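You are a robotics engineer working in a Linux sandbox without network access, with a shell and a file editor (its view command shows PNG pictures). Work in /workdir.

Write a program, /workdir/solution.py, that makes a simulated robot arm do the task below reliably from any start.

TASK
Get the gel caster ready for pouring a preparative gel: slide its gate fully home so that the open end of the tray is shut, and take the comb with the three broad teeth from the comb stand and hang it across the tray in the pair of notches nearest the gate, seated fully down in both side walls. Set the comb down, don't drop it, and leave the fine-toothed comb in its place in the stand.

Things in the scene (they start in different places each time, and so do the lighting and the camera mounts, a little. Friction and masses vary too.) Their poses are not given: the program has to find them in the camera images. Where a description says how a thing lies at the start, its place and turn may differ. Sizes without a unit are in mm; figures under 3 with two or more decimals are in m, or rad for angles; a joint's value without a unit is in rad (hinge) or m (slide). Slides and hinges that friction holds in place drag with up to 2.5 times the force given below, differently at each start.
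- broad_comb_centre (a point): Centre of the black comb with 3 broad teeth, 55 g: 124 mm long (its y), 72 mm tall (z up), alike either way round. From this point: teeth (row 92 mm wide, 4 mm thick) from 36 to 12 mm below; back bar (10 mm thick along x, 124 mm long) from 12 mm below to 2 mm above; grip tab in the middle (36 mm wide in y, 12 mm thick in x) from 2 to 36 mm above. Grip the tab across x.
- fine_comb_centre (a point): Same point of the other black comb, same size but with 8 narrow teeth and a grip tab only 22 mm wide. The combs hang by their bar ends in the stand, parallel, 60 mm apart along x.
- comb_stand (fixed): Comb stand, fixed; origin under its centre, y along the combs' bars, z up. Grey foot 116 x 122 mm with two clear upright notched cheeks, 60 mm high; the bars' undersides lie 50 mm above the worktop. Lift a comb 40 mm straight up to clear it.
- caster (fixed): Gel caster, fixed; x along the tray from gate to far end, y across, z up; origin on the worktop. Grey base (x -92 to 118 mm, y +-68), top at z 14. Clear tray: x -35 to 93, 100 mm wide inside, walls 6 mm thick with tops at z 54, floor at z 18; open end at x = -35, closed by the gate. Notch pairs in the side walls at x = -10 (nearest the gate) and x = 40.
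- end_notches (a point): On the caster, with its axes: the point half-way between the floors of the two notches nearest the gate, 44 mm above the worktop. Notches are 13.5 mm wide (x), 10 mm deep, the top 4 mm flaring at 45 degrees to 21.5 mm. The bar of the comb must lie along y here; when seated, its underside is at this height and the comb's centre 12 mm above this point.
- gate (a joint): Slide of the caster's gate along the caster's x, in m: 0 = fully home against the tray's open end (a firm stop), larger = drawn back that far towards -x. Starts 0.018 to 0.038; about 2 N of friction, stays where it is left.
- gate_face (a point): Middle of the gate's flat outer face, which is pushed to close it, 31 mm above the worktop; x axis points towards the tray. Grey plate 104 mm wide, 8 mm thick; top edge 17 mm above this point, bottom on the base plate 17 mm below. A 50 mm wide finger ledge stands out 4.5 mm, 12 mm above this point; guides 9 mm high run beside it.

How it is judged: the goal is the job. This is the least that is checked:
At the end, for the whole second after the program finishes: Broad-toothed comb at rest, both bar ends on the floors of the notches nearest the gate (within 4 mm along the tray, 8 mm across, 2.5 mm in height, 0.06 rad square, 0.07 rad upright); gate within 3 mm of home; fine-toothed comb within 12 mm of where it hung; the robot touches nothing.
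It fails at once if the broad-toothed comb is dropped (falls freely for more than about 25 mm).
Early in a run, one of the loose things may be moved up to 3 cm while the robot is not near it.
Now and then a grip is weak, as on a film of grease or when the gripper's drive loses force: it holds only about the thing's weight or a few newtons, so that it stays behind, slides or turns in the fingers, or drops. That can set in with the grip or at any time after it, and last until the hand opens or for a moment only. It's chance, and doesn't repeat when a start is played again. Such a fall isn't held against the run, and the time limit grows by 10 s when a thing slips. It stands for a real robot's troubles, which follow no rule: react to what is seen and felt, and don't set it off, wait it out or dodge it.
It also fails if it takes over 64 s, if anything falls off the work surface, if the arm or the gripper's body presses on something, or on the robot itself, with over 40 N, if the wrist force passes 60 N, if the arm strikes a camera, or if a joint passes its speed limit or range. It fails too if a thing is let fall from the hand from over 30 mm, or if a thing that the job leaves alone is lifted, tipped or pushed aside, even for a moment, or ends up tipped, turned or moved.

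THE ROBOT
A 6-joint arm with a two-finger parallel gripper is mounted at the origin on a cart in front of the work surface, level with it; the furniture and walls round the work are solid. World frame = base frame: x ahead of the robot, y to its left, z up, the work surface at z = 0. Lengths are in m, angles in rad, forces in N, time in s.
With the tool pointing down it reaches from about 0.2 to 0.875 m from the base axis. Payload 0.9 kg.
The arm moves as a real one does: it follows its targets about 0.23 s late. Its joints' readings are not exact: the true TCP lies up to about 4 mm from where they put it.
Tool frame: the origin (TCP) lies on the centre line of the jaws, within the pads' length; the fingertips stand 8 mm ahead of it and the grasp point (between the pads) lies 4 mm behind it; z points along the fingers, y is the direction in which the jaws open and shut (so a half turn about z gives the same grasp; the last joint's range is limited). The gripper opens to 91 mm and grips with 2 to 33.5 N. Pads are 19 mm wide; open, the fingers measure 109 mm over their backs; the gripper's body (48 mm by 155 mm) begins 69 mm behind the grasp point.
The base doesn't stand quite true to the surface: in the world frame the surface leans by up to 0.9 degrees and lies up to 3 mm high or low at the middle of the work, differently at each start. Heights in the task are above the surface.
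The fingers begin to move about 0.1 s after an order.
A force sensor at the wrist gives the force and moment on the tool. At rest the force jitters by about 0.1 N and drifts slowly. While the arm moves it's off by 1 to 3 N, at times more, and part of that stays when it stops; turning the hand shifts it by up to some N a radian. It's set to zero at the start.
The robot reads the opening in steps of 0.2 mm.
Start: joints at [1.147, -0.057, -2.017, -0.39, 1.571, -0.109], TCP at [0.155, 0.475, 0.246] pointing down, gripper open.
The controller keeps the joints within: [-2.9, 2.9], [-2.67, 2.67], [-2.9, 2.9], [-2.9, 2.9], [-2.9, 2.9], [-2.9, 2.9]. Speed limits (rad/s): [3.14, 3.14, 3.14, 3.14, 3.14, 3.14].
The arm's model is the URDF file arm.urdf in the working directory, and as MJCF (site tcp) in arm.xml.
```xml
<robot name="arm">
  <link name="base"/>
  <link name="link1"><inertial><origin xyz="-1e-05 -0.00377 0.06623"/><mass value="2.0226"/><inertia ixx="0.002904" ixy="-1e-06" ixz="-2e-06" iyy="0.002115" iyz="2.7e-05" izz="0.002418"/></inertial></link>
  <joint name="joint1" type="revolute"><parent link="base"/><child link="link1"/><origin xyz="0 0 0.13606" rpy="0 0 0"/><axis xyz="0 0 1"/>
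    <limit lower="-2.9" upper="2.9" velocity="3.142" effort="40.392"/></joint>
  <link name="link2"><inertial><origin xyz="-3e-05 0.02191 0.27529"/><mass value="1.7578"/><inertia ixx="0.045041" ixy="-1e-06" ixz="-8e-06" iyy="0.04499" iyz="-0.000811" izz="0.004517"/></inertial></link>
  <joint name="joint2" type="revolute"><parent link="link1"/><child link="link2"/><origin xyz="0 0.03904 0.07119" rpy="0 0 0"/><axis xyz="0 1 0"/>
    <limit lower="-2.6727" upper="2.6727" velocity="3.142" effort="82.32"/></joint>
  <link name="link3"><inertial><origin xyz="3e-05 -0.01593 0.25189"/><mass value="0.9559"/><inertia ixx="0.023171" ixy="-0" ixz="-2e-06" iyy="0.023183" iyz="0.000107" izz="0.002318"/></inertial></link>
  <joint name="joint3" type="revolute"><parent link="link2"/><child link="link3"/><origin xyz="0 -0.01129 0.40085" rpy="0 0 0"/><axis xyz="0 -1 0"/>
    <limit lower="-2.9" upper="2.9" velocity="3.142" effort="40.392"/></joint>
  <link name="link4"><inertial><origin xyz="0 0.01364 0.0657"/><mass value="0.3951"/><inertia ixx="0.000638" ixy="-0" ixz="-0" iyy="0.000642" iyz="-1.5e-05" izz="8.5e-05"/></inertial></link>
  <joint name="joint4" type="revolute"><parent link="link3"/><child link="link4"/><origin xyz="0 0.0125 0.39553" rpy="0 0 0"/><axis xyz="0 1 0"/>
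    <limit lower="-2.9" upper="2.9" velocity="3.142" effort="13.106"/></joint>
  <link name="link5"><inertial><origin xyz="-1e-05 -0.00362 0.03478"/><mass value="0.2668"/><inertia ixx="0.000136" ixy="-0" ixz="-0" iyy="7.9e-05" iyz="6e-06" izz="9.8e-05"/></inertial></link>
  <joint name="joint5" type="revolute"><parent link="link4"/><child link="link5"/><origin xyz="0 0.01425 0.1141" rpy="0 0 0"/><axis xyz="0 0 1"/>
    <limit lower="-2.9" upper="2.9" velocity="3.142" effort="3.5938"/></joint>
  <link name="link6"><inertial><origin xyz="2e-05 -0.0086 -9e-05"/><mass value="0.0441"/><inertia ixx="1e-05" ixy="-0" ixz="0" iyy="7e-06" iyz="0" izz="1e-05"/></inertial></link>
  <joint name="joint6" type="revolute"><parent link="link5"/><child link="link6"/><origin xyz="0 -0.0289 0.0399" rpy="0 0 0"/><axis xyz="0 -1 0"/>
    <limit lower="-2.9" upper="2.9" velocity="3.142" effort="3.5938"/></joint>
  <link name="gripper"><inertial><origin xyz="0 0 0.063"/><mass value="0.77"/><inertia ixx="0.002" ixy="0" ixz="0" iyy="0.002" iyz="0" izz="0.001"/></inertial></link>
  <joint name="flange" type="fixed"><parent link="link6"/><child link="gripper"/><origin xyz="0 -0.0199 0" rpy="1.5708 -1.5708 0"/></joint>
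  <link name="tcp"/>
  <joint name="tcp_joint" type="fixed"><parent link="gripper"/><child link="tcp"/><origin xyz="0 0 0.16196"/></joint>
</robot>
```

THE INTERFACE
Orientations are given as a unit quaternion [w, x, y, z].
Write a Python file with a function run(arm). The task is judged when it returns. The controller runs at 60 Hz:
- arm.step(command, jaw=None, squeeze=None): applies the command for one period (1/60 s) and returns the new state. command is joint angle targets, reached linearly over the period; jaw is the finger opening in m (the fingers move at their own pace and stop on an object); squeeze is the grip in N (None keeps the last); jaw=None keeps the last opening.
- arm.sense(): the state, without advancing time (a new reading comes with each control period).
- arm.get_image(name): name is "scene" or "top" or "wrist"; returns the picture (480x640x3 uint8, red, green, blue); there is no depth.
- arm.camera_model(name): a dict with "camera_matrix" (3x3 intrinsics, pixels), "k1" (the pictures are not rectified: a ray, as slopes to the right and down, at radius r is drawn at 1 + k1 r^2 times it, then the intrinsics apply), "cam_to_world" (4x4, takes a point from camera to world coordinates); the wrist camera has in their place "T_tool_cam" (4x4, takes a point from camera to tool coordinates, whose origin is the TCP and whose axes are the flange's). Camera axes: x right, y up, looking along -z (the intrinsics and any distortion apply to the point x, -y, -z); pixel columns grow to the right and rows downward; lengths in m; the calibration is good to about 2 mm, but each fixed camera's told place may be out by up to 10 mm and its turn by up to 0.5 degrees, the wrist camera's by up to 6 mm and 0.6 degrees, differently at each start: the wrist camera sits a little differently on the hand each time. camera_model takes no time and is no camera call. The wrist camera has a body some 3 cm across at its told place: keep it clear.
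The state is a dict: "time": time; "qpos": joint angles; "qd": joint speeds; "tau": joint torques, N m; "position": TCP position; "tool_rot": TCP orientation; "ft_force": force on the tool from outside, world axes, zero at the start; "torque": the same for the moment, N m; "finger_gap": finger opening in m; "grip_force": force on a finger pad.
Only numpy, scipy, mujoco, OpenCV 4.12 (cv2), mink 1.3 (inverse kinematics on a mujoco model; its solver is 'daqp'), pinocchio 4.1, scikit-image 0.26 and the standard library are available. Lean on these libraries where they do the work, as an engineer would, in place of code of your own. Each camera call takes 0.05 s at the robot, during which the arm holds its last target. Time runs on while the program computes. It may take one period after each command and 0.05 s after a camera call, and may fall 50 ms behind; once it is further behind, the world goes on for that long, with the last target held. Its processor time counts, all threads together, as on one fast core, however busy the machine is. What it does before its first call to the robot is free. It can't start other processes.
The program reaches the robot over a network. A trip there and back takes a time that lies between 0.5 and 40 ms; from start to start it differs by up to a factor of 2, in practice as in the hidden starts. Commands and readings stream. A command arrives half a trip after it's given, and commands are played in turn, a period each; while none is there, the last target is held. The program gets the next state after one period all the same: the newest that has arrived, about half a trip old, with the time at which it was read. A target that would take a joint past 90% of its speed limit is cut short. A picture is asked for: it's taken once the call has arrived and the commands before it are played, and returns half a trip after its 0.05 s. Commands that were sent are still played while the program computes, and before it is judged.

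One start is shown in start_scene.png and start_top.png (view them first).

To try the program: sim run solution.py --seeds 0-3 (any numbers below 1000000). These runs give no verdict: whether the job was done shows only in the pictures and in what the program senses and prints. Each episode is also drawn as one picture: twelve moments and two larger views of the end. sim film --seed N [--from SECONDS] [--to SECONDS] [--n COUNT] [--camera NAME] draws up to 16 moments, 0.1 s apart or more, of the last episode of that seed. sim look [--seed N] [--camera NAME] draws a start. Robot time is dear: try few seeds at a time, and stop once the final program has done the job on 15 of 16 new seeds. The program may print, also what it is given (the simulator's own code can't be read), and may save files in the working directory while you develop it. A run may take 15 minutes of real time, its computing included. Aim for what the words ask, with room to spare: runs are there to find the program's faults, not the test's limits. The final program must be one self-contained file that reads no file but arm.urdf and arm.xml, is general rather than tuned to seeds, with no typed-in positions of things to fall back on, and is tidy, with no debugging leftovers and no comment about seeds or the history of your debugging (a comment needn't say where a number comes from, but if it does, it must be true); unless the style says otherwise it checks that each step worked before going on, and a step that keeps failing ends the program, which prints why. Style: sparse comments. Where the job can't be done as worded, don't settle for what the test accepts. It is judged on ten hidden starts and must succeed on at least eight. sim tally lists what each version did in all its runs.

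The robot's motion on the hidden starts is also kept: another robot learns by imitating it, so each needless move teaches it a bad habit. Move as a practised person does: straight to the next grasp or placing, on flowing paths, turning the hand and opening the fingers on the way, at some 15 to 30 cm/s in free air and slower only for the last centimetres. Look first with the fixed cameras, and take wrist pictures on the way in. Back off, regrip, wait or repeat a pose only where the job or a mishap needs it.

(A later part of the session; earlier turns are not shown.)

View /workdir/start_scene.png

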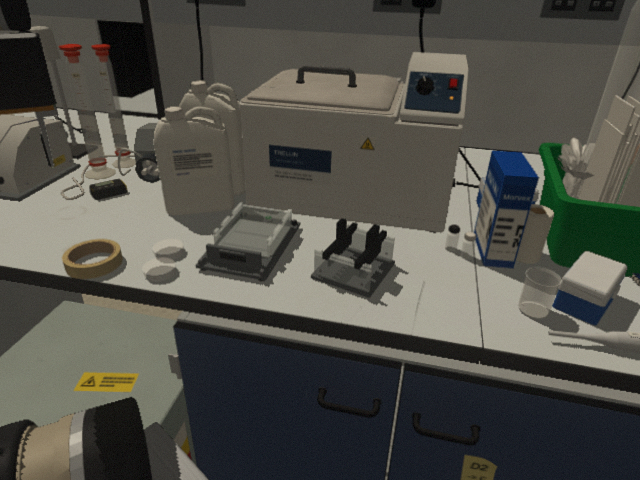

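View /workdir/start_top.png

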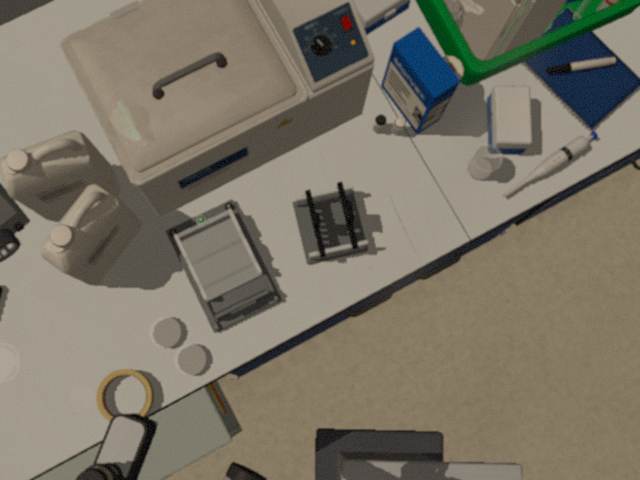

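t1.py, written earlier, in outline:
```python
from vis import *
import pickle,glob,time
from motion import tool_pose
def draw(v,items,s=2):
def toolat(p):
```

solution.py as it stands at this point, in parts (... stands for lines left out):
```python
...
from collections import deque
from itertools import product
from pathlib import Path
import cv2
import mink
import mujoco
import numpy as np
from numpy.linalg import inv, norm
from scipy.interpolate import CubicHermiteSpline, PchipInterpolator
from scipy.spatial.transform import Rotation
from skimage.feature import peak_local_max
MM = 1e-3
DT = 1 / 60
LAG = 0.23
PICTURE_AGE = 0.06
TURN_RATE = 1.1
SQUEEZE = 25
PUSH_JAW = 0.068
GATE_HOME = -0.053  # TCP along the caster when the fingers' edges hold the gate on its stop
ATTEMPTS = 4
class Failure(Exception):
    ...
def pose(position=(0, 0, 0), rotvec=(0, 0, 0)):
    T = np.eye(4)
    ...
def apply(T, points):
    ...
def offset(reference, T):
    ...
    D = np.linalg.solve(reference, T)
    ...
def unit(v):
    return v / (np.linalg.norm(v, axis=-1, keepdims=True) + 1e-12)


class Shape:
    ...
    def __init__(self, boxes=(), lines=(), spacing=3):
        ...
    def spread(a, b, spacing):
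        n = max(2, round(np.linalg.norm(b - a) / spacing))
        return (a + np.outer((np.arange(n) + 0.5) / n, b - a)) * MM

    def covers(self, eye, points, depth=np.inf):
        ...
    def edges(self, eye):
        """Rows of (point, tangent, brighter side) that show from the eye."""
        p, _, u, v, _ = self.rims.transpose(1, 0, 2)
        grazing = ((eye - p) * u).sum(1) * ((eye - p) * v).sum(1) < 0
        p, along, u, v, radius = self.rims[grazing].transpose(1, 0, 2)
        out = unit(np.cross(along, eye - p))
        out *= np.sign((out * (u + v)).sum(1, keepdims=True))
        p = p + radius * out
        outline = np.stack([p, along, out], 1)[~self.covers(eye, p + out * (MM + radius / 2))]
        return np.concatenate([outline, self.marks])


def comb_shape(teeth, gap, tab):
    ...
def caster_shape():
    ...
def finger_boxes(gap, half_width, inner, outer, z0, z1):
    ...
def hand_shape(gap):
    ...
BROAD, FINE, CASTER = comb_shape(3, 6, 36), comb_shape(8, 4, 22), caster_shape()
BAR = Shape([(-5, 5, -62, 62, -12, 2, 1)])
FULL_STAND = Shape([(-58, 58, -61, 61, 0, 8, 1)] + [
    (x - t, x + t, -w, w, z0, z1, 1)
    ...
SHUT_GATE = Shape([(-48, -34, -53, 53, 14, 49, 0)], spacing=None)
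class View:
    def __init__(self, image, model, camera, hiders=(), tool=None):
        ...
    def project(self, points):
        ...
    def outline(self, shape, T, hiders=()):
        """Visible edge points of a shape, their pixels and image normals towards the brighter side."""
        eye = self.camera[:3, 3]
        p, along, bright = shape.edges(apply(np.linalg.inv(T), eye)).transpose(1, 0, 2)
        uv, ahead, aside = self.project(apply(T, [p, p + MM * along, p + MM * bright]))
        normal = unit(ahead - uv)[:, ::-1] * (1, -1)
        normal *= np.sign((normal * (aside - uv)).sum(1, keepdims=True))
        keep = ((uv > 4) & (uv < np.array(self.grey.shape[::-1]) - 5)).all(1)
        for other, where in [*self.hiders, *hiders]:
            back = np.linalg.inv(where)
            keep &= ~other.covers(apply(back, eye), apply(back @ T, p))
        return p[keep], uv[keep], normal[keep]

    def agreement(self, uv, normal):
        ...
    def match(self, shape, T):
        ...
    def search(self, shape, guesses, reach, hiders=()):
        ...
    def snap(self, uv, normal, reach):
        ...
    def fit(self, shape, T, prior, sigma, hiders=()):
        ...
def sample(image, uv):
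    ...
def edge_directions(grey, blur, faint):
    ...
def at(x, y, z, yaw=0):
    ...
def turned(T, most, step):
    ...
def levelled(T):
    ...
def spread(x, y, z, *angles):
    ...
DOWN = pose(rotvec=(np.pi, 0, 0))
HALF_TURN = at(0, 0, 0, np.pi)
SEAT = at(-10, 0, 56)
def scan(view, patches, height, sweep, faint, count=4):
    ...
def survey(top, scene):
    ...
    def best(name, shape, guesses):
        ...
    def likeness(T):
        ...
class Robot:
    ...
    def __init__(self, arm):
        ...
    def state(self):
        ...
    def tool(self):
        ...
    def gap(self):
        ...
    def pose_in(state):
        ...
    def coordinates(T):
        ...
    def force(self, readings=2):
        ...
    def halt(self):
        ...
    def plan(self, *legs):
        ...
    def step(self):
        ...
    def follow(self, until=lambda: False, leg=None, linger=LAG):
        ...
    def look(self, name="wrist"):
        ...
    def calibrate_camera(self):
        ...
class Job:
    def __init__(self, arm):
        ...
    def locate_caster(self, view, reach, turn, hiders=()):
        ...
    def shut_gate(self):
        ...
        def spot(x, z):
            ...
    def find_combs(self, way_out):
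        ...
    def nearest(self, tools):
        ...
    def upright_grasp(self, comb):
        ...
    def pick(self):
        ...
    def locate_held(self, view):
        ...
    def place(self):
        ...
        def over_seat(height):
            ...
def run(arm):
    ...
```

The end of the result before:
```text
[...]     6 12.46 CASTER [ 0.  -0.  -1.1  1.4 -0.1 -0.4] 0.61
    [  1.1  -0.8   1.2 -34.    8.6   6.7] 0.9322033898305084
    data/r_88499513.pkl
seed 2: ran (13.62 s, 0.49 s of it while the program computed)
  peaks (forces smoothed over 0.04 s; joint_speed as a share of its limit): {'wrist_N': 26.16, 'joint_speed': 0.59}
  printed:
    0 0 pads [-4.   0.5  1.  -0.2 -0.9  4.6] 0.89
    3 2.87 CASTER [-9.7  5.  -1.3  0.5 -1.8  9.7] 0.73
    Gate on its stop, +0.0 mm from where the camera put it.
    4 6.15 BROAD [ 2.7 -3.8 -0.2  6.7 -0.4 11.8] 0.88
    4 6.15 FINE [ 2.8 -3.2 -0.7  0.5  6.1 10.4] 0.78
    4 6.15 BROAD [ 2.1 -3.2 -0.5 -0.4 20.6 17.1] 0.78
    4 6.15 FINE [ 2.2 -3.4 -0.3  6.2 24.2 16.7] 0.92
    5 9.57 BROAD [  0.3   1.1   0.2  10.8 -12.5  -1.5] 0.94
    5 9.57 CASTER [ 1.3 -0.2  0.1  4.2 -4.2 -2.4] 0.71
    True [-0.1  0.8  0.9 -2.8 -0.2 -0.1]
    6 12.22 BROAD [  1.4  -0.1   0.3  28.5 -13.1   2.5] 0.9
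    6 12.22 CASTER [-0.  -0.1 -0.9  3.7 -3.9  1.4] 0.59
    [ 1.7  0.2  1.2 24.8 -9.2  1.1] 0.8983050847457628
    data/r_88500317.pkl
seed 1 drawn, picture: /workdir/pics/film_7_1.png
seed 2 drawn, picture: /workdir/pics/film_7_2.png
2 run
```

```bash
cd /workdir; cat > show.py <<'E'
from solution import *
import solution as S, pickle, sys
np.set_printoptions(precision=1,suppress=True,linewidth=200)
def draw(P,F,n,s=1.5):
    i,m,cam,tool,l=P[n]; v=View(i,m,cam)
    im=cv2.resize((255*(i[...,::-1]/255.)**.7).astype('uint8'),None,fx=s,fy=s,interpolation=cv2.INTER_CUBIC)
    for k,name,T,sup,pr in F:
        if k!=n or name=='pads': continue
        if any(f[0]==k and f[3]>sup and norm(f[2][:3,3]-T[:3,3])<.02 for f in F): continue
        p,uv,nn=v.outline(getattr(S,name),T)
        if not len(p): continue
        e,c=v.snap(uv,nn,2); ok=(c>.15)&(norm(e-uv,axis=1)<1.2)
        for q,o in zip(uv,ok): cv2.circle(im,tuple(np.round(((q+.5)*s-.5)*16).astype(int)),14,(0,255,0) if o else (0,0,255),-1,cv2.LINE_AA,4)
    return im
if __name__=='__main__':
    rows=[]
    for f in sys.argv[2:]:
        P,F,L=pickle.load(open(f'data/r_{f}.pkl','rb')); rows.append(np.hstack([draw(P,F,int(n))[:680,240:880] for n in sys.argv[1].split(',')]))
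    cv2.imwrite('m.png',np.vstack(rows))
E
cat > tr.py <<'E'
from show import *
P,F,L=pickle.load(open(f'data/r_{sys.argv[1]}.pkl','rb')); m=mujoco.MjModel.from_xml_path('arm.xml'); d=mujoco.MjData(m)
for a in sys.argv[2:]:
    a,b,k=map(float,a.split(':'))
    for q,s,j in [l for l in L if a<=l[1]['time']<=b][::int(k)]:
        d.qpos[:]=q; mujoco.mj_kinematics(m,d); print('%.2f'%s['time'],s['position']*1000,(d.site_xpos[0]-s['position'])*1000,s['ft_force'],s['torque']*100,'%.1f %.1f'%(s['finger_gap']*1000,s['grip_force']))
    print()
E
python show.py 4,5,6 88499513 88500317; python tr.py 88499513 3.5:4.4:4 4.4:5.1:2 7.2:8.2:3 10.6:11.7:2
```

View /workdir/m.png

View /workdir/pics/film_7_1.png

```text
3.51 [408.1 216.2  38.5] [10.9 10.7 -3.3] [-2.8 -0.5 -0.2] [-1.5  1.   0.5] 67.9 0.0
3.58 [411.1 218.8  37.1] [11.7 11.3 -1.9] [-2.1 -0.9 -0.6] [-1.3  1.1 -0.3] 67.9 0.0
3.64 [414.4 221.9  36.5] [12.  11.4 -1.3] [-1.4 -1.  -1.3] [-1.5  2.2  0.1] 67.9 0.0
3.71 [417.9 225.2  36.2] [12. 11. -1.] [-1.9 -0.6 -0.5] [-0.9  0.8  0.7] 67.9 0.0
3.77 [420.8 228.   35.7] [12.1 10.8 -0.5] [-6.4 -2.9  4.4] [-60.8  65.6 -18.2] 67.9 2.5
3.84 [424.  230.5  35.3] [11.3 10.4 -0.1] [-6.9 -2.7  4.1] [-51.1  71.8 -17.8] 67.9 2.5
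3.91 [427.4 233.4  35.2] [ 9.6  8.9 -0.1] [-7.2 -3.1  4.1] [-56.2  65.  -18.8] 67.9 2.5
3.98 [430.5 236.   35.2] [ 7.5  7.2 -0. ] [-6.8 -3.1  2.9] [-59.2  61.7 -18.1] 67.9 2.5
4.04 [433.1 238.2  35.2] [ 5.9  5.8 -0. ] [-6.  -2.8  3.6] [-61.5  58.9 -17.9] 67.9 2.4
4.11 [435.2 240.   35.2] [4.8 4.9 0. ] [-5.  -3.3  3.3] [-64.1  56.5 -17.6] 67.9 2.4
4.17 [436.8 241.4  35.2] [4.  4.3 0. ] [-5.3 -3.9  3.6] [-66.2  53.4 -19. ] 67.9 2.4
4.24 [438.2 242.5  35.2] [3.5 3.8 0. ] [-5.3 -4.   3.2] [-69.   51.1 -18.3] 67.9 2.4
4.31 [439.4 243.5  35.2] [3.1 3.5 0. ] [-4.8 -4.3  3.2] [-71.5  48.2 -18.9] 67.9 2.4
4.38 [440.1 244.   35. ] [3.  3.5 0.2] [-10.5  -6.9   9.2] [-135.7  129.5  -39.4] 67.9 5.4

4.41 [440.1 244.1  34.9] [-0.1 -0.1  0.2] [-14.2  -8.8  13.1] [-168.4  182.3  -40.6] 67.9 7.2
4.44 [440.2 244.1  34.9] [-0.8 -0.5  1.3] [-16.4 -10.4  15.5] [-192.9  224.4  -41.2] 67.9 8.6
4.47 [440.2 244.1  34.9] [-1.8 -1.2  3.2] [-17.7 -11.   16.9] [-206.4  245.1  -40.9] 67.9 9.4
4.51 [440.2 244.1  34.9] [-3.  -2.1  5.8] [-17.1 -10.7  16.6] [-197.5  235.6  -39.3] 67.9 9.0
4.54 [440.1 244.1  34.9] [-4.2 -2.9  8.8] [-13.9  -8.9  11.7] [-170.2  178.3  -39.7] 67.9 7.1
4.58 [440.  244.1  35.1] [-5.2 -3.7 12. ] [-7.7 -6.5  4.8] [-118.    97.4  -34.8] 67.9 4.3
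4.61 [439.7 244.1  35.5] [-5.5 -4.3 15.1] [-2.2 -3.7 -1.6] [-46.8  15.5  -8.6] 67.9 1.1
4.64 [439.2 244.6  36.5] [-5.2 -5.1 18.4] [-1.8 -1.7 -1. ] [-13.7  13.1  -4.2] 67.9 0.5
4.67 [438.8 244.9  38.4] [-5.1 -5.5 22.8] [-1.6 -1.5 -0.9] [-0.6  2.   0.7] 67.9 0.0
4.71 [438.3 245.   40.9] [-4.8 -5.8 28.1] [-0.9 -1.9 -0.6] [-0.2 -0.3  0.7] 67.9 0.0
4.74 [437.4 245.   43.5] [-4.1 -5.9 33.8] [-0.9 -0.6 -0.3] [-0.2  0.4  0.1] 67.9 0.0
4.78 [436.4 244.8  46.6] [-3.2 -5.9 39.2] [-1.8 -1.  -0.3] [-0.8  1.4  0.4] 67.9 0.0
4.81 [435.5 244.6  50.4] [-2.4 -5.9 43.3] [-2.1 -0.6 -0.3] [-0.8  2.   0.6] 67.9 0.0
4.84 [434.7 244.4  55. ] [-1.7 -5.8 45.3] [-1.1 -0.2 -0.3] [ 0.3 -1.   0.1] 67.9 0.0
4.88 [433.7 244.1  60. ] [-0.8 -5.8 44.9] [-1.5 -0.6 -0.1] [-2.1  3.   0.6] 67.9 0.0
4.91 [433.1 243.6  65.6] [-0.  -5.7 41.9] [-2.4 -1.1 -1. ] [-2.3  4.3  0.3] 67.9 0.0
4.94 [432.9 243.2  71.8] [ 0.7 -6.4 38. ] [-1.9 -1.   0.2] [-1.4  1.8 -0.1] 67.9 0.0
4.97 [432.9 242.9  78.2] [ 1.7 -7.9 33.9] [-2.4 -1.4  1.1] [-1.1  1.4  0.6] 67.9 0.0
5.01 [433.  242.7  84.2] [  3.  -10.2  30.1] [-2.6 -0.7  0.9] [-1.1  1.1  0.1] 67.9 0.0
5.04 [433.  242.5  89.6] [  5.  -13.3  26.8] [-2.8 -0.3  0.7] [-0.6  1.4  1.5] 67.9 0.0
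5.08 [433.  242.2  94.3] [  7.3 -16.7  24.1] [-2.7 -0.2  0.2] [-1.4  1.5  0.1] 67.9 0.0

7.21 [609.4  46.3  98.7] [ -0.7  -1.7 -21.7] [-3.4 -0.8 -0.6] [-0.3  0.8 -0.7] 36.0 0.0
7.26 [609.3  45.8  93.6] [ -0.6  -1.2 -18.5] [-3.  -1.2 -0.3] [-0.7  1.7 -0.1] 36.0 0.0
7.31 [609.1  45.3  88.9] [ -0.4  -0.8 -14.2] [-3.4 -1.2  0.2] [-0.5  2.2 -0.5] 36.0 0.0
7.36 [608.9  45.   84.7] [ -0.3  -0.4 -10.1] [-4.1 -0.9  0.4] [-0.5  1.8 -0.9] 36.0 0.0
7.41 [608.8  44.8  81.5] [-0.1 -0.3 -6.8] [-3.2 -1.3  0. ] [-0.4  1.2 -0.2] 36.0 0.0
7.46 [608.7  44.8  79.2] [-0.  -0.2 -4.5] [-2.7 -0.8  0.5] [0.  2.3 0. ] 36.0 0.0
7.51 [608.7  44.8  77.7] [-0.  -0.2 -3. ] [-3.2 -1.   0.4] [-0.4  1.2  0.1] 36.0 0.0
7.56 [608.8  44.8  76.7] [-0.1 -0.2 -2. ] [-3.  -0.8 -0.1] [-0.6  1.2 -0.9] 34.3 0.0
7.61 [608.8  44.8  76.1] [-0.1 -0.2 -1.4] [-3.  -0.5 -0.2] [-0.1  1.5 -0.2] 28.9 0.0
7.66 [608.8  44.8  75.7] [-0.2 -0.2 -1. ] [-3.3 -0.9  0.4] [-0.4  0.9 -0.2] 22.2 0.0
7.71 [608.8  44.7  75.4] [-0.2 -0.2 -0.8] [-2.5 -0.5  0.2] [-0.8  1.2  0.1] 15.0 0.0
7.76 [608.9  44.6  75.3] [-0.2 -0.  -0.4] [-2.8 -1.   0.7] [-0.5  6.2 -0.3] 11.9 25.0
7.81 [609.   44.6  75.3] [-0.3 -0.   2.8] [-2.9 -0.5  1. ] [ 0.1 10.2 -0.2] 11.9 25.0
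7.86 [609.   44.6  75.3] [-0.3 -0.   9.1] [-2.8 -0.8  1. ] [ 0.   9.8 -0.5] 11.9 25.0
7.91 [609.   44.6  75.3] [-0.2 -0.  17.8] [-1.9 -0.7  0.8] [-1.  -5.5 -0. ] 11.9 25.0
7.96 [608.1  44.7  75.6] [ 0.7 -0.1 27.8] [-2.1 -0.4 -0.9] [-0.   0.6 -0.2] 11.9 25.0
8.01 [606.9  44.9  77.5] [ 1.9 -0.4 36.8] [-3.6 -0.1 -0.9] [0.1 3.1 0.1] 11.9 25.0
8.06 [606.4  45.   82. ] [ 2.4 -0.4 43.1] [-4.1  1.1 -1.6] [-0.4  4.  -0.4] 11.9 25.0
8.11 [606.8  44.8  89. ] [ 2.  -0.2 45.8] [-2.9 -0.2 -0.8] [-0.9  1.6 -0.1] 11.9 25.0
8.16 [607.3  44.5  97.5] [ 1.5  0.1 45.4] [-1.7 -1.  -1.3] [-0.6  1.2 -0.1] 11.9 25.0

10.61 [472.8 272.9  97. ] [ -0.1   0.1 -16.1] [-5.3  2.8 -1.1] [ 1.5  2.2 -7.3] 11.9 25.0
10.64 [472.8 272.9  94.3] [ -0.    0.1 -14.8] [-6.2  2.3 -1. ] [ 1.1  1.9 -7.6] 11.9 25.0
10.68 [472.7 272.9  91.7] [ -0.    0.1 -13.5] [-6.8  2.5 -0.6] [ 2.1  2.4 -8.8] 11.9 25.0
10.71 [472.7 272.9  89.4] [  0.    0.1 -12.3] [-6.2  2.6  0.1] [ 1.5  2.4 -7. ] 11.9 25.0
10.74 [472.7 273.   87.3] [  0.    0.1 -11.3] [-6.   3.1 -0.8] [ 1.7  2.6 -7.5] 11.9 25.0
10.78 [472.7 273.   85.4] [  0.    0.  -10.3] [-6.8  3.6 -0.6] [ 0.9  2.4 -7.5] 11.9 25.0
10.81 [472.7 273.   83.7] [-0.   0.  -9.4] [-6.8  3.4 -0.8] [ 1.9  2.2 -7.2] 11.9 25.0
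10.84 [472.8 273.   82.1] [-0.   0.  -8.6] [-6.7  3.5 -0.2] [ 2.3  2.5 -6.8] 11.9 25.0
10.88 [472.8 273.   80.7] [-0.   0.  -7.7] [-6.4  3.1 -0.4] [ 1.3  2.  -6.9] 11.9 25.0
10.91 [472.8 273.   79.3] [-0.   0.  -6.9] [-5.9  3.3 -0.2] [ 2.3  2.4 -8.2] 11.9 25.0
10.94 [472.8 273.   78.1] [-0.  -0.  -6.1] [-6.1  3.5  0.1] [ 2.3  2.8 -7.2] 11.9 25.0
10.97 [472.8 273.   77.1] [-0.  -0.  -5.5] [-5.9  2.9  0.1] [ 1.3  1.7 -7.1] 11.9 25.0
11.01 [472.8 273.   76.1] [-0. -0. -5.] [-6.5  2.8 -0.7] [ 1.9  2.6 -7.7] 11.9 25.0
11.04 [472.8 273.   75.2] [-0.  -0.  -4.5] [-6.6  2.6 -0.3] [ 1.8  1.8 -6.5] 11.9 25.0
11.07 [472.8 273.   74.5] [-0.  -0.  -4.1] [-6.6  3.  -0. ] [ 1.4  2.4 -7.9] 11.9 25.0
11.11 [472.8 273.   73.8] [-0.1 -0.  -3.8] [-6.3  3.1 -0.3] [ 1.9  2.1 -7.5] 11.9 25.0
11.14 [472.8 273.   73.2] [-0.1 -0.  -3.6] [-6.1  3.  -0.9] [ 2.8  2.  -7.5] 11.9 25.0
11.18 [472.8 273.   72.6] [-0.1 -0.  -3.4] [-6.3  2.8 -0.3] [ 2.2  2.4 -7.8] 11.9 25.0
11.21 [472.8 273.   72.1] [-0.1 -0.  -3.2] [-6.3  2.8 -0.1] [ 2.   2.9 -7.5] 11.9 25.0
11.24 [472.8 273.   71.6] [-0.1 -0.  -3. ] [-6.4  3.2 -0.6] [ 2.   1.6 -8.6] 11.9 25.0
11.28 [472.8 273.   71.1] [-0.1 -0.  -2.8] [-6.8  3.2  0.2] [-0.8  4.5 -8.2] 11.9 25.0
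11.31 [473.2 273.   71. ] [-0.4  0.  -3. ] [-6.5  3.5  1.2] [-0.1  2.2 -8.2] 11.9 25.0
11.34 [473.4 272.8  70.9] [-0.7  0.2 -3.1] [-6.8  3.7  1.7] [-1.8  2.3 -8.8] 11.9 25.0
11.38 [473.7 272.7  70.7] [-1.   0.3 -3.2] [-6.1  3.5  2.6] [-1.4  1.7 -7.4] 11.9 25.0
11.41 [474.  272.6  70.7] [-1.2  0.4 -3.4] [-6.8  2.9  3.4] [-12.   12.3  -8.2] 11.9 25.0
11.44 [474.2 272.6  70.6] [-0.1 -0.   0. ] [-7.3  1.9  5.2] [-20.9  18.5  -8.5] 11.9 25.0
11.47 [474.3 272.7  70.6] [-0.3 -0.1  0. ] [-7.5  1.7  6.3] [-27.2  22.4  -8.2] 11.9 25.0
11.51 [474.5 272.8  70.6] [-0.4 -0.2  0. ] [-7.3  1.8  6.7] [-26.9  25.4  -8.2] 11.9 25.0
11.54 [474.5 272.8  70.6] [-0.4 -0.2  0. ] [-7.7  2.1  6.5] [-27.7  26.2  -7.2] 11.9 25.0
11.57 [474. 273.  70.] [ 0.1 -0.3  0.6] [-6.3  2.7 -0.4] [ 1.9  2.5 -6.8] 13.7 0.0
11.61 [473.4 273.2  69.6] [ 0.7 -0.6  1.1] [-6.9  2.8 -0.3] [ 0.9  3.3 -7.2] 16.8 0.0
11.64 [473.2 273.5  69.5] [ 0.9 -0.9  1.2] [-6.3  3.  -0.1] [ 4.8  4.2 -7.7] 21.0 0.0
11.68 [473.2 273.4  69.5] [ 0.9 -0.8  1.8] [-6.2  2.6  0. ] [ 3.4  2.8 -7.6] 25.7 0.0
```

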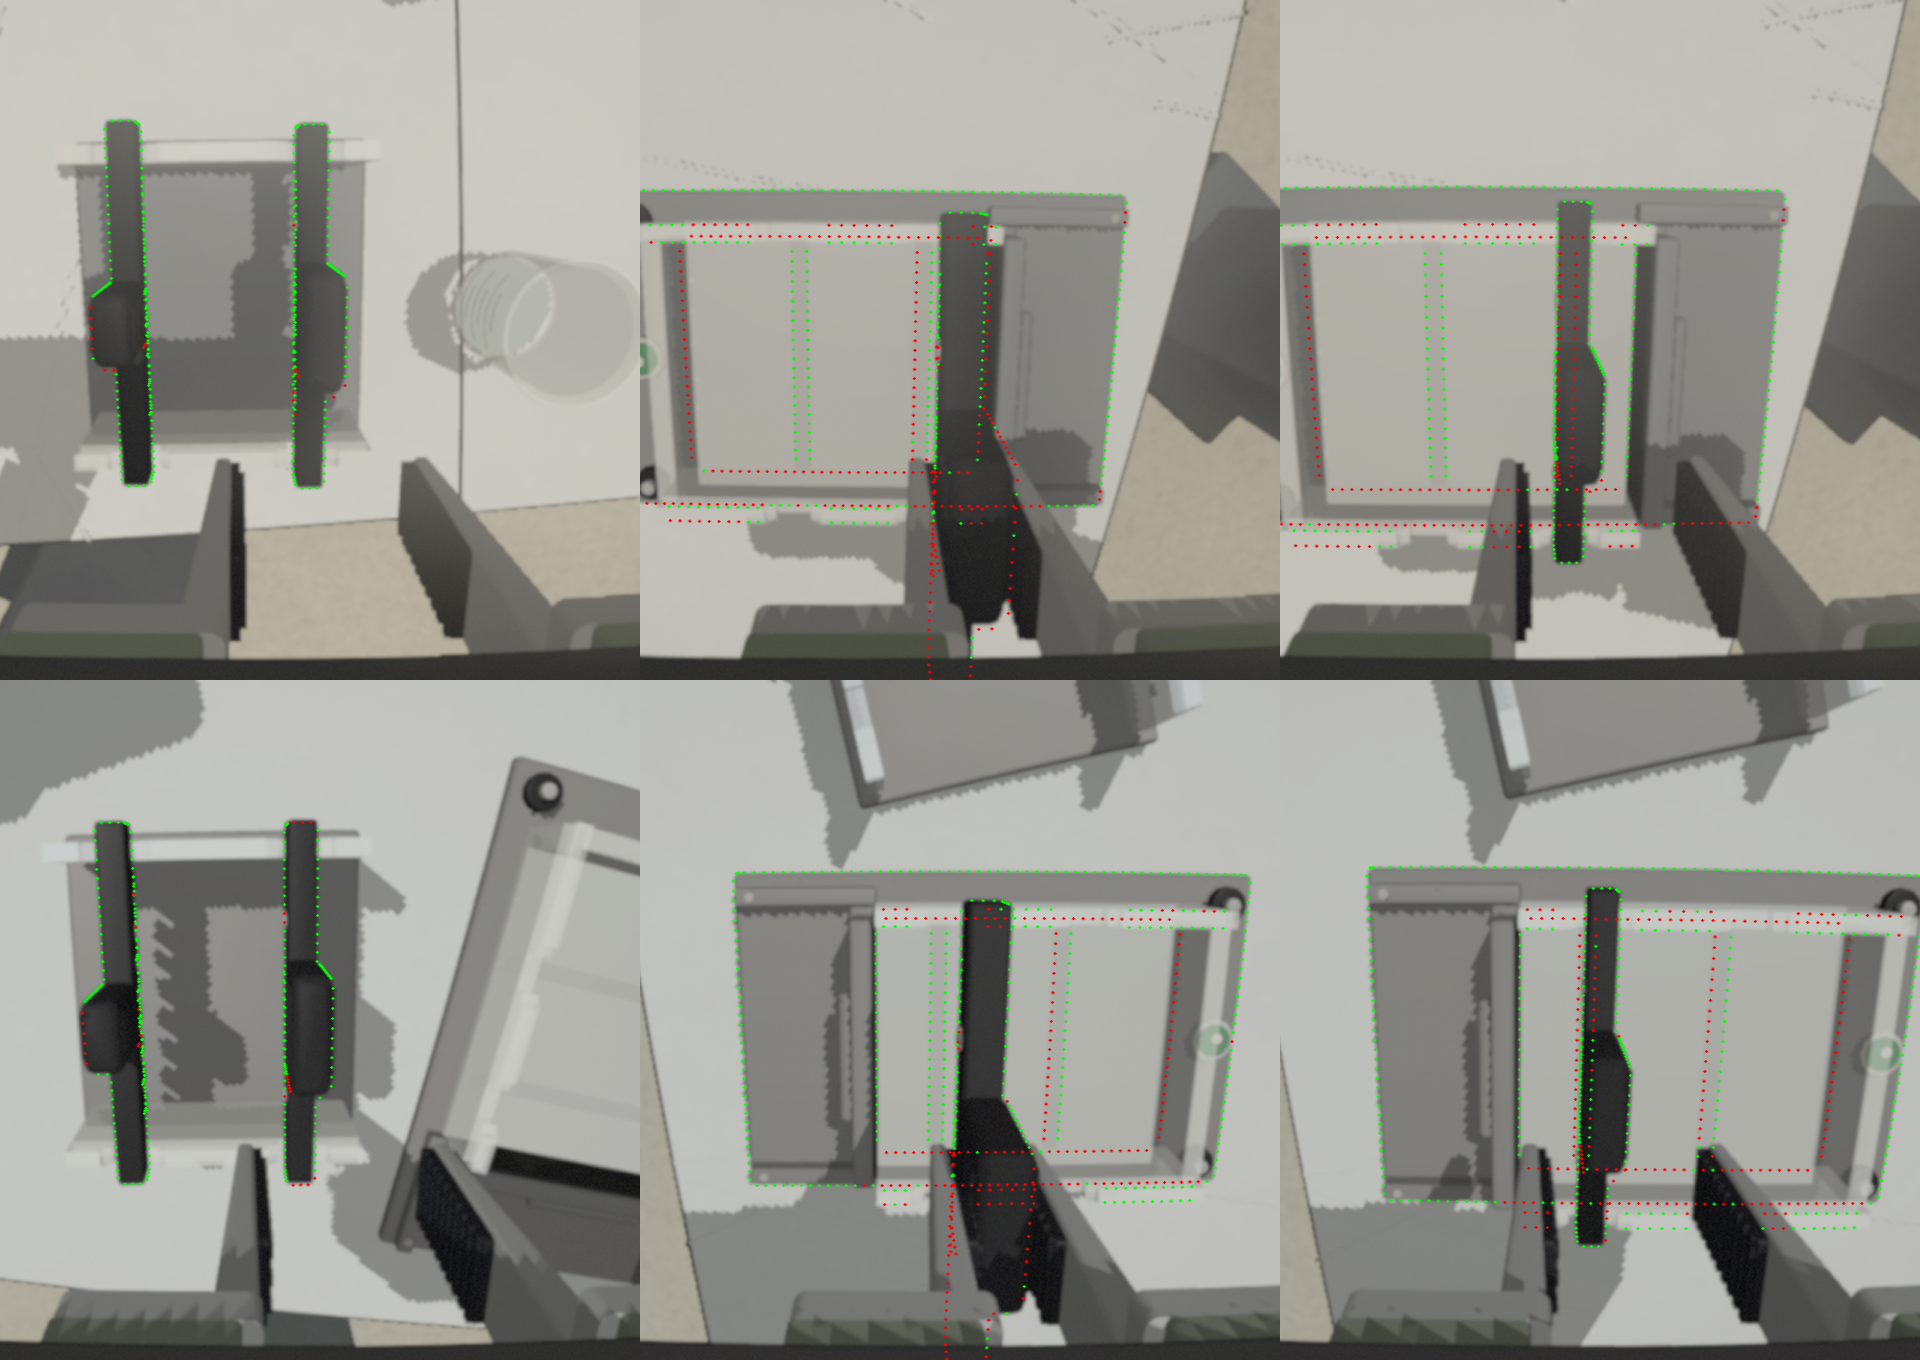

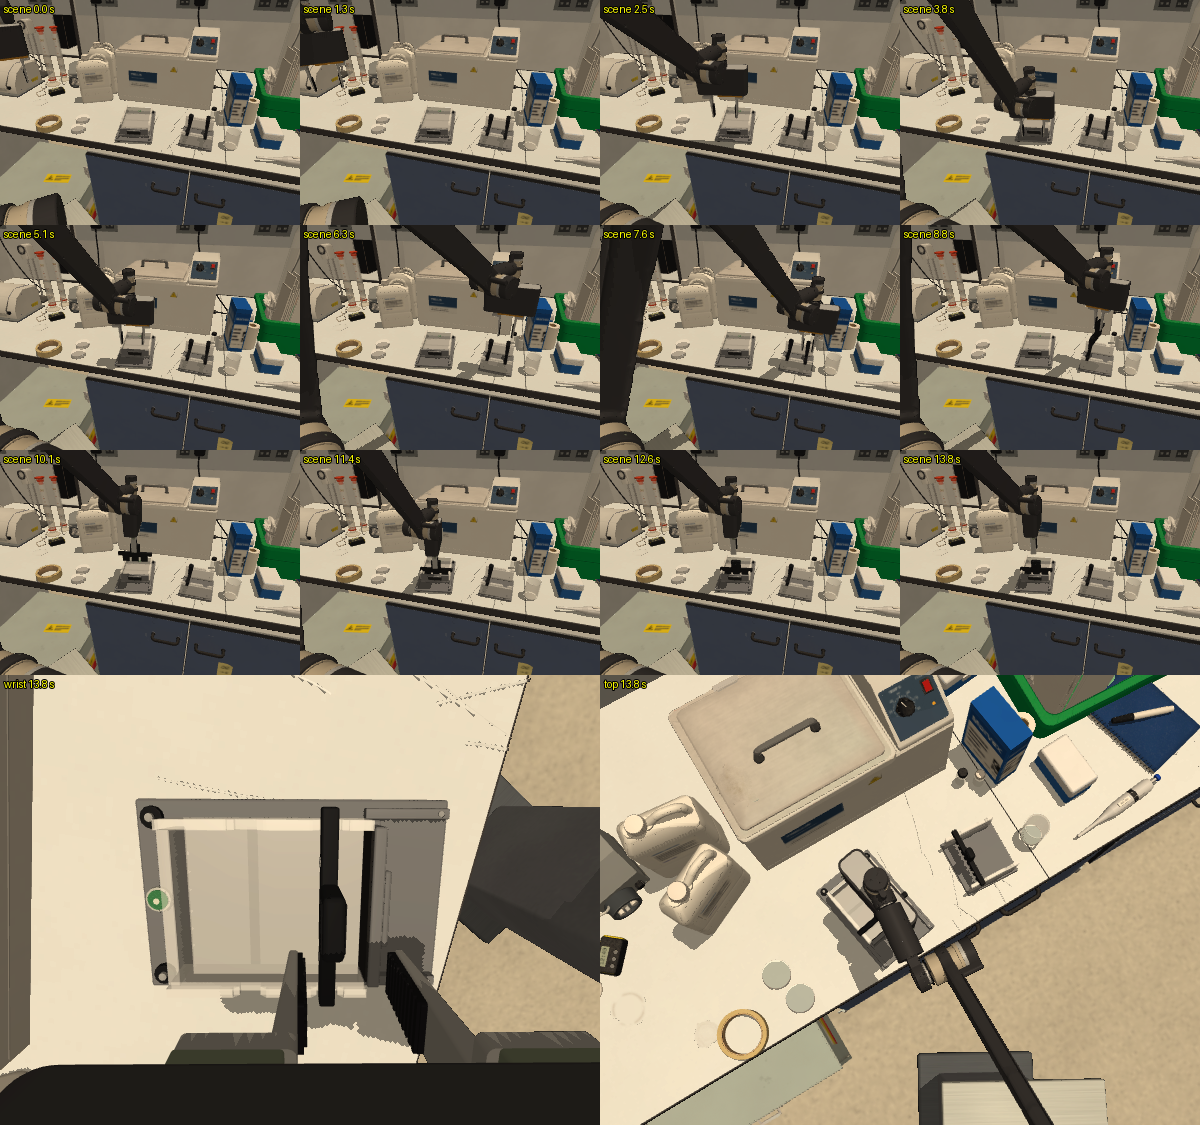

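```bash
cd /workdir; cat > t5.py <<'E'
from show import *
from t1 import toolat,S0
B=pickle.load(open('data/ba.pkl','rb')); V=[]
for k,i,x in ((223,11,30),(289,11,30),(325,12,-30),(223,12,30),(289,12,30),(325,11,-30)):
    M,P,L=pickle.load(open(f'data/p1_{k}.pkl','rb')); c=S0[k]; pr=pose((c[0],c[1],0),(0,0,c[2]))@at(x,0,62)
    tool=toolat(P[i]); v=View(P[i][2],M['wrist'],tool@B[k][1],[(hand_shape(.04),tool)])
    T=v.search(BROAD,turned(pr,.04,.02),.02); T,s=v.fit(BROAD,T,pr,spread(20,20,3,.005,.01,.1)); V.append((v,levelled(T)))
for f in (88499513,88500317):
    P,F,L=pickle.load(open(f'data/r_{f}.pkl','rb')); i,m,cam,tool,l=P[6]
    V.append((View(i,m,cam,[(hand_shape(.034),tool)]),levelled([x for x in F if x[0]==6][0][2])))
for rb,rt,tt,e in ((1,2,6,0),(1,2,6.4,0),(1.5,2.5,6.4,0),(2,3,6.4,0),(1.5,3,6,0),(2,2,6,0),(1,2,6,.2)):
    sh=Shape([(-5+e,5-e,-62+e,62-e,-12,2,rb),(-tt,tt,-18,18,-1,36,rt)]+[(-2+e,2-e,y,y+26.7,-36,-12,0) for y in (-46,-13.3,19.3)]); print(rb,rt,tt,e,end=': ')
    for v,pr in V:
        T,s=v.fit(sh,pr,pr,spread(5,5,5,.05,.05,.05)); print('%5.1f %4d %.2f |'%(T[2,3]*1000,offset(pr,T)[3]*1000,s),end='')
    print()
P,F,L=pickle.load(open(f'data/r_88500317.pkl','rb'))
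cv2.imwrite('m.png',np.hstack([draw(P,F,4,4)[300:1400,1300:1700],draw(P,F,4,4)[300:1400,800:1200],draw(P,F,6,4)[500:1600,1300:1800],draw(P,F,5,4)[500:1600,1400:1900]]))
E
python t5.py; sim film --seed 2 --from 10.6 --to 12.4 --n 4 --camera scene
```

View /workdir/m.png

```text
1 2 6 0:  63.6   28 0.92 | 64.6   -9 0.91 | 64.8   29 0.87 | 61.8   34 0.84 | 60.9    0 0.85 | 61.3   32 0.87 | 56.2  -27 0.93 | 55.8   31 0.89 |
1 2 6.4 0:  60.1   16 0.86 | 61.1   24 0.92 | 62.2    5 0.75 | 61.7   35 0.81 | 61.3    1 0.85 | 62.0   35 0.72 | 56.0  -29 0.81 | 55.3   30 0.80 |
1.5 2.5 6.4 0:  60.7   17 0.86 | 61.7   16 0.91 | 62.4   14 0.75 | 61.8   33 0.83 | 60.9   -1 0.85 | 61.2   33 0.74 | 56.3  -25 0.83 | 55.4   30 0.83 |
2 3 6.4 0:  61.4   19 0.88 | 62.2    6 0.91 | 63.0   25 0.75 | 61.9   30 0.77 | 61.0   -3 0.85 | 61.3   29 0.75 | 56.1  -22 0.87 | 54.9   27 0.83 |
1.5 3 6 0:  63.9   20 0.96 | 62.9  -13 0.93 | 65.3   25 0.87 | 61.7   29 0.81 | 60.8   -5 0.88 | 61.6   19 0.89 | 56.4  -18 0.94 | 55.8   27 0.92 |
2 2 6 0:  64.2   33 0.94 | 64.7    0 0.91 | 64.0   16 0.82 | 62.3   32 0.79 | 61.5    0 0.83 | 62.1   35 0.72 | 56.7  -27 0.93 | 56.0   34 0.91 |
1 2 6 0.2:  64.5   39 0.95 | 65.4   -4 0.91 | 66.3   38 0.83 | 62.4   33 0.85 | 61.9    0 0.85 | 62.6   36 0.87 | 57.5  -29 0.93 | 56.4   36 0.92 |
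picture: /workdir/pics/part_0_2.png
```

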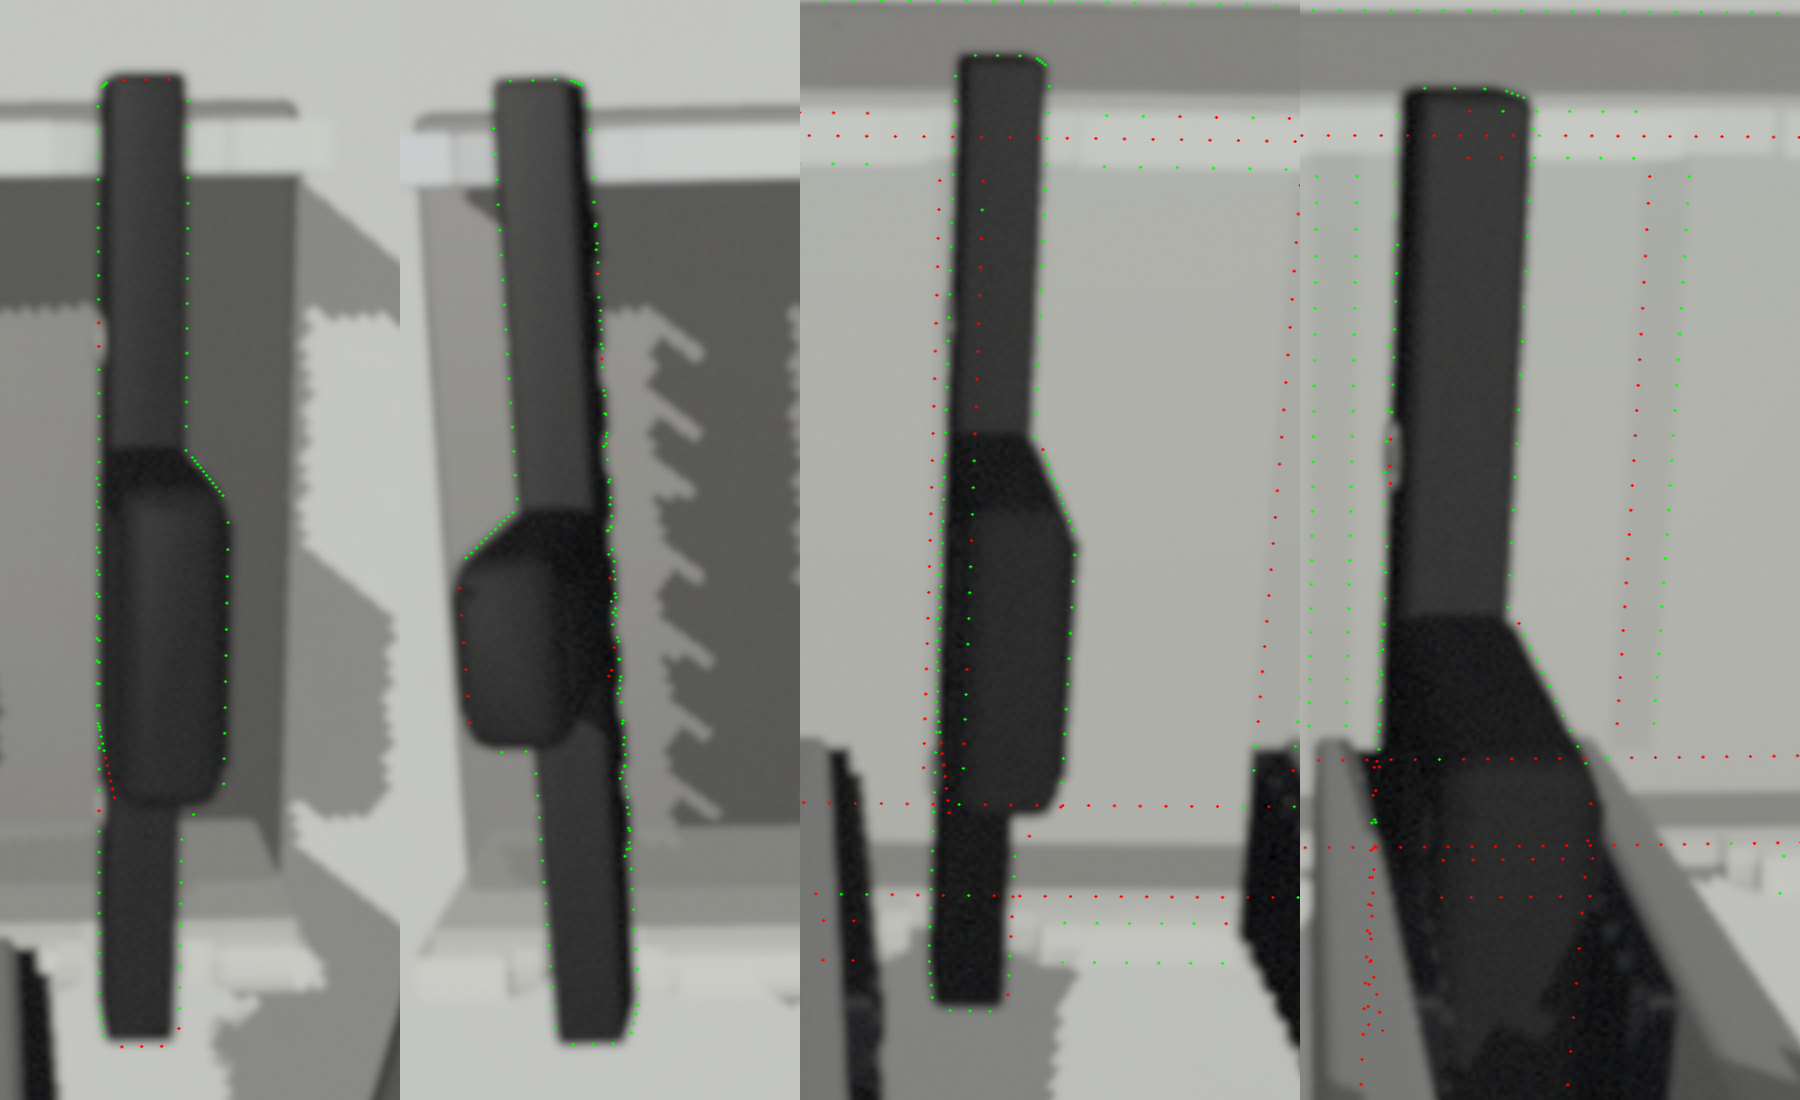

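```bash
cd /workdir; python - <<'E'
s=open('solution.py').read()
s=s.replace('''        p, _, u, v, _ = self.rims.transpose(1, 0, 2)
        grazing = ((eye - p) * u).sum(1) * ((eye - p) * v).sum(1) < 0
        p, along, u, v, radius = self.rims[grazing].transpose(1, 0, 2)
''','''        p, along, u, v, _ = self.rims.transpose(1, 0, 2)
        sight = unit(eye - p)
        grazing = (sight * u).sum(1) * (sight * v).sum(1) < 0
        # Foreshortened edges are thinned, so that each edge counts by its length in the picture.
        kept = (np.arange(len(p)) * 0.618 % 1) ** 2 < 1 - (sight * along).sum(1) ** 2
        p, along, u, v, radius = self.rims[grazing & kept].transpose(1, 0, 2)
''')
s=s.replace("n = max(2, round(np.linalg.norm(b - a) / spacing))","length = norm(b - a)\n        n = round(max(2, min(length, 8), length / spacing))")
s=s.replace("out * (MM + radius / 2)","out * (0.5 * MM + radius / 2)")
s=s.replace("np.linalg.inv","inv").replace("np.linalg.norm","norm")
open('solution.py','w').write(s)
E
python t5.py
```

```text
1 2 6 0:  61.1    3 0.93 | 58.8    6 0.94 | 62.7   -3 0.85 | 65.8    0 0.78 | 59.5  -14 0.86 | 61.8   -2 0.90 | 53.5    3 0.96 | 53.2    0 0.90 |
1 2 6.4 0:  60.5    5 0.92 | 58.3   11 0.93 | 61.9    4 0.94 | 65.8    0 0.73 | 59.6  -14 0.85 | 61.0   10 0.88 | 53.5    4 0.89 | 53.0    1 0.83 |
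1.5 2.5 6.4 0:  60.9   11 0.93 | 59.0    9 0.93 | 61.9    8 0.81 | 65.9   -1 0.77 | 59.8  -11 0.85 | 61.3    9 0.89 | 53.8    2 0.90 | 53.4    4 0.85 |
2 3 6.4 0:  61.5   12 0.93 | 59.8    5 0.94 | 62.3    9 0.82 | 65.7   -4 0.73 | 60.2  -12 0.84 | 62.4    2 0.87 | 54.2    1 0.94 | 53.9    4 0.86 |
1.5 3 6 0:  61.8    8 0.95 | 59.8    6 0.94 | 63.3    2 0.87 | 65.6   -5 0.77 | 60.0  -10 0.88 | 62.6    0 0.90 | 54.2    0 0.96 | 54.0    2 0.95 |
2 2 6 0:  61.3    5 0.92 | 59.5    0 0.94 | 62.8   -3 0.87 | 66.2    0 0.72 | 59.7  -14 0.86 | 62.0   -4 0.89 | 53.9    8 0.97 | 53.6   -2 0.95 |
1 2 6 0.2:  61.5    6 0.93 | 59.9    0 0.95 | 63.3   -3 0.84 | 66.4    0 0.77 | 60.0  -16 0.85 | 62.2   -2 0.87 | 54.3    6 0.96 | 53.5    3 0.95 |
```

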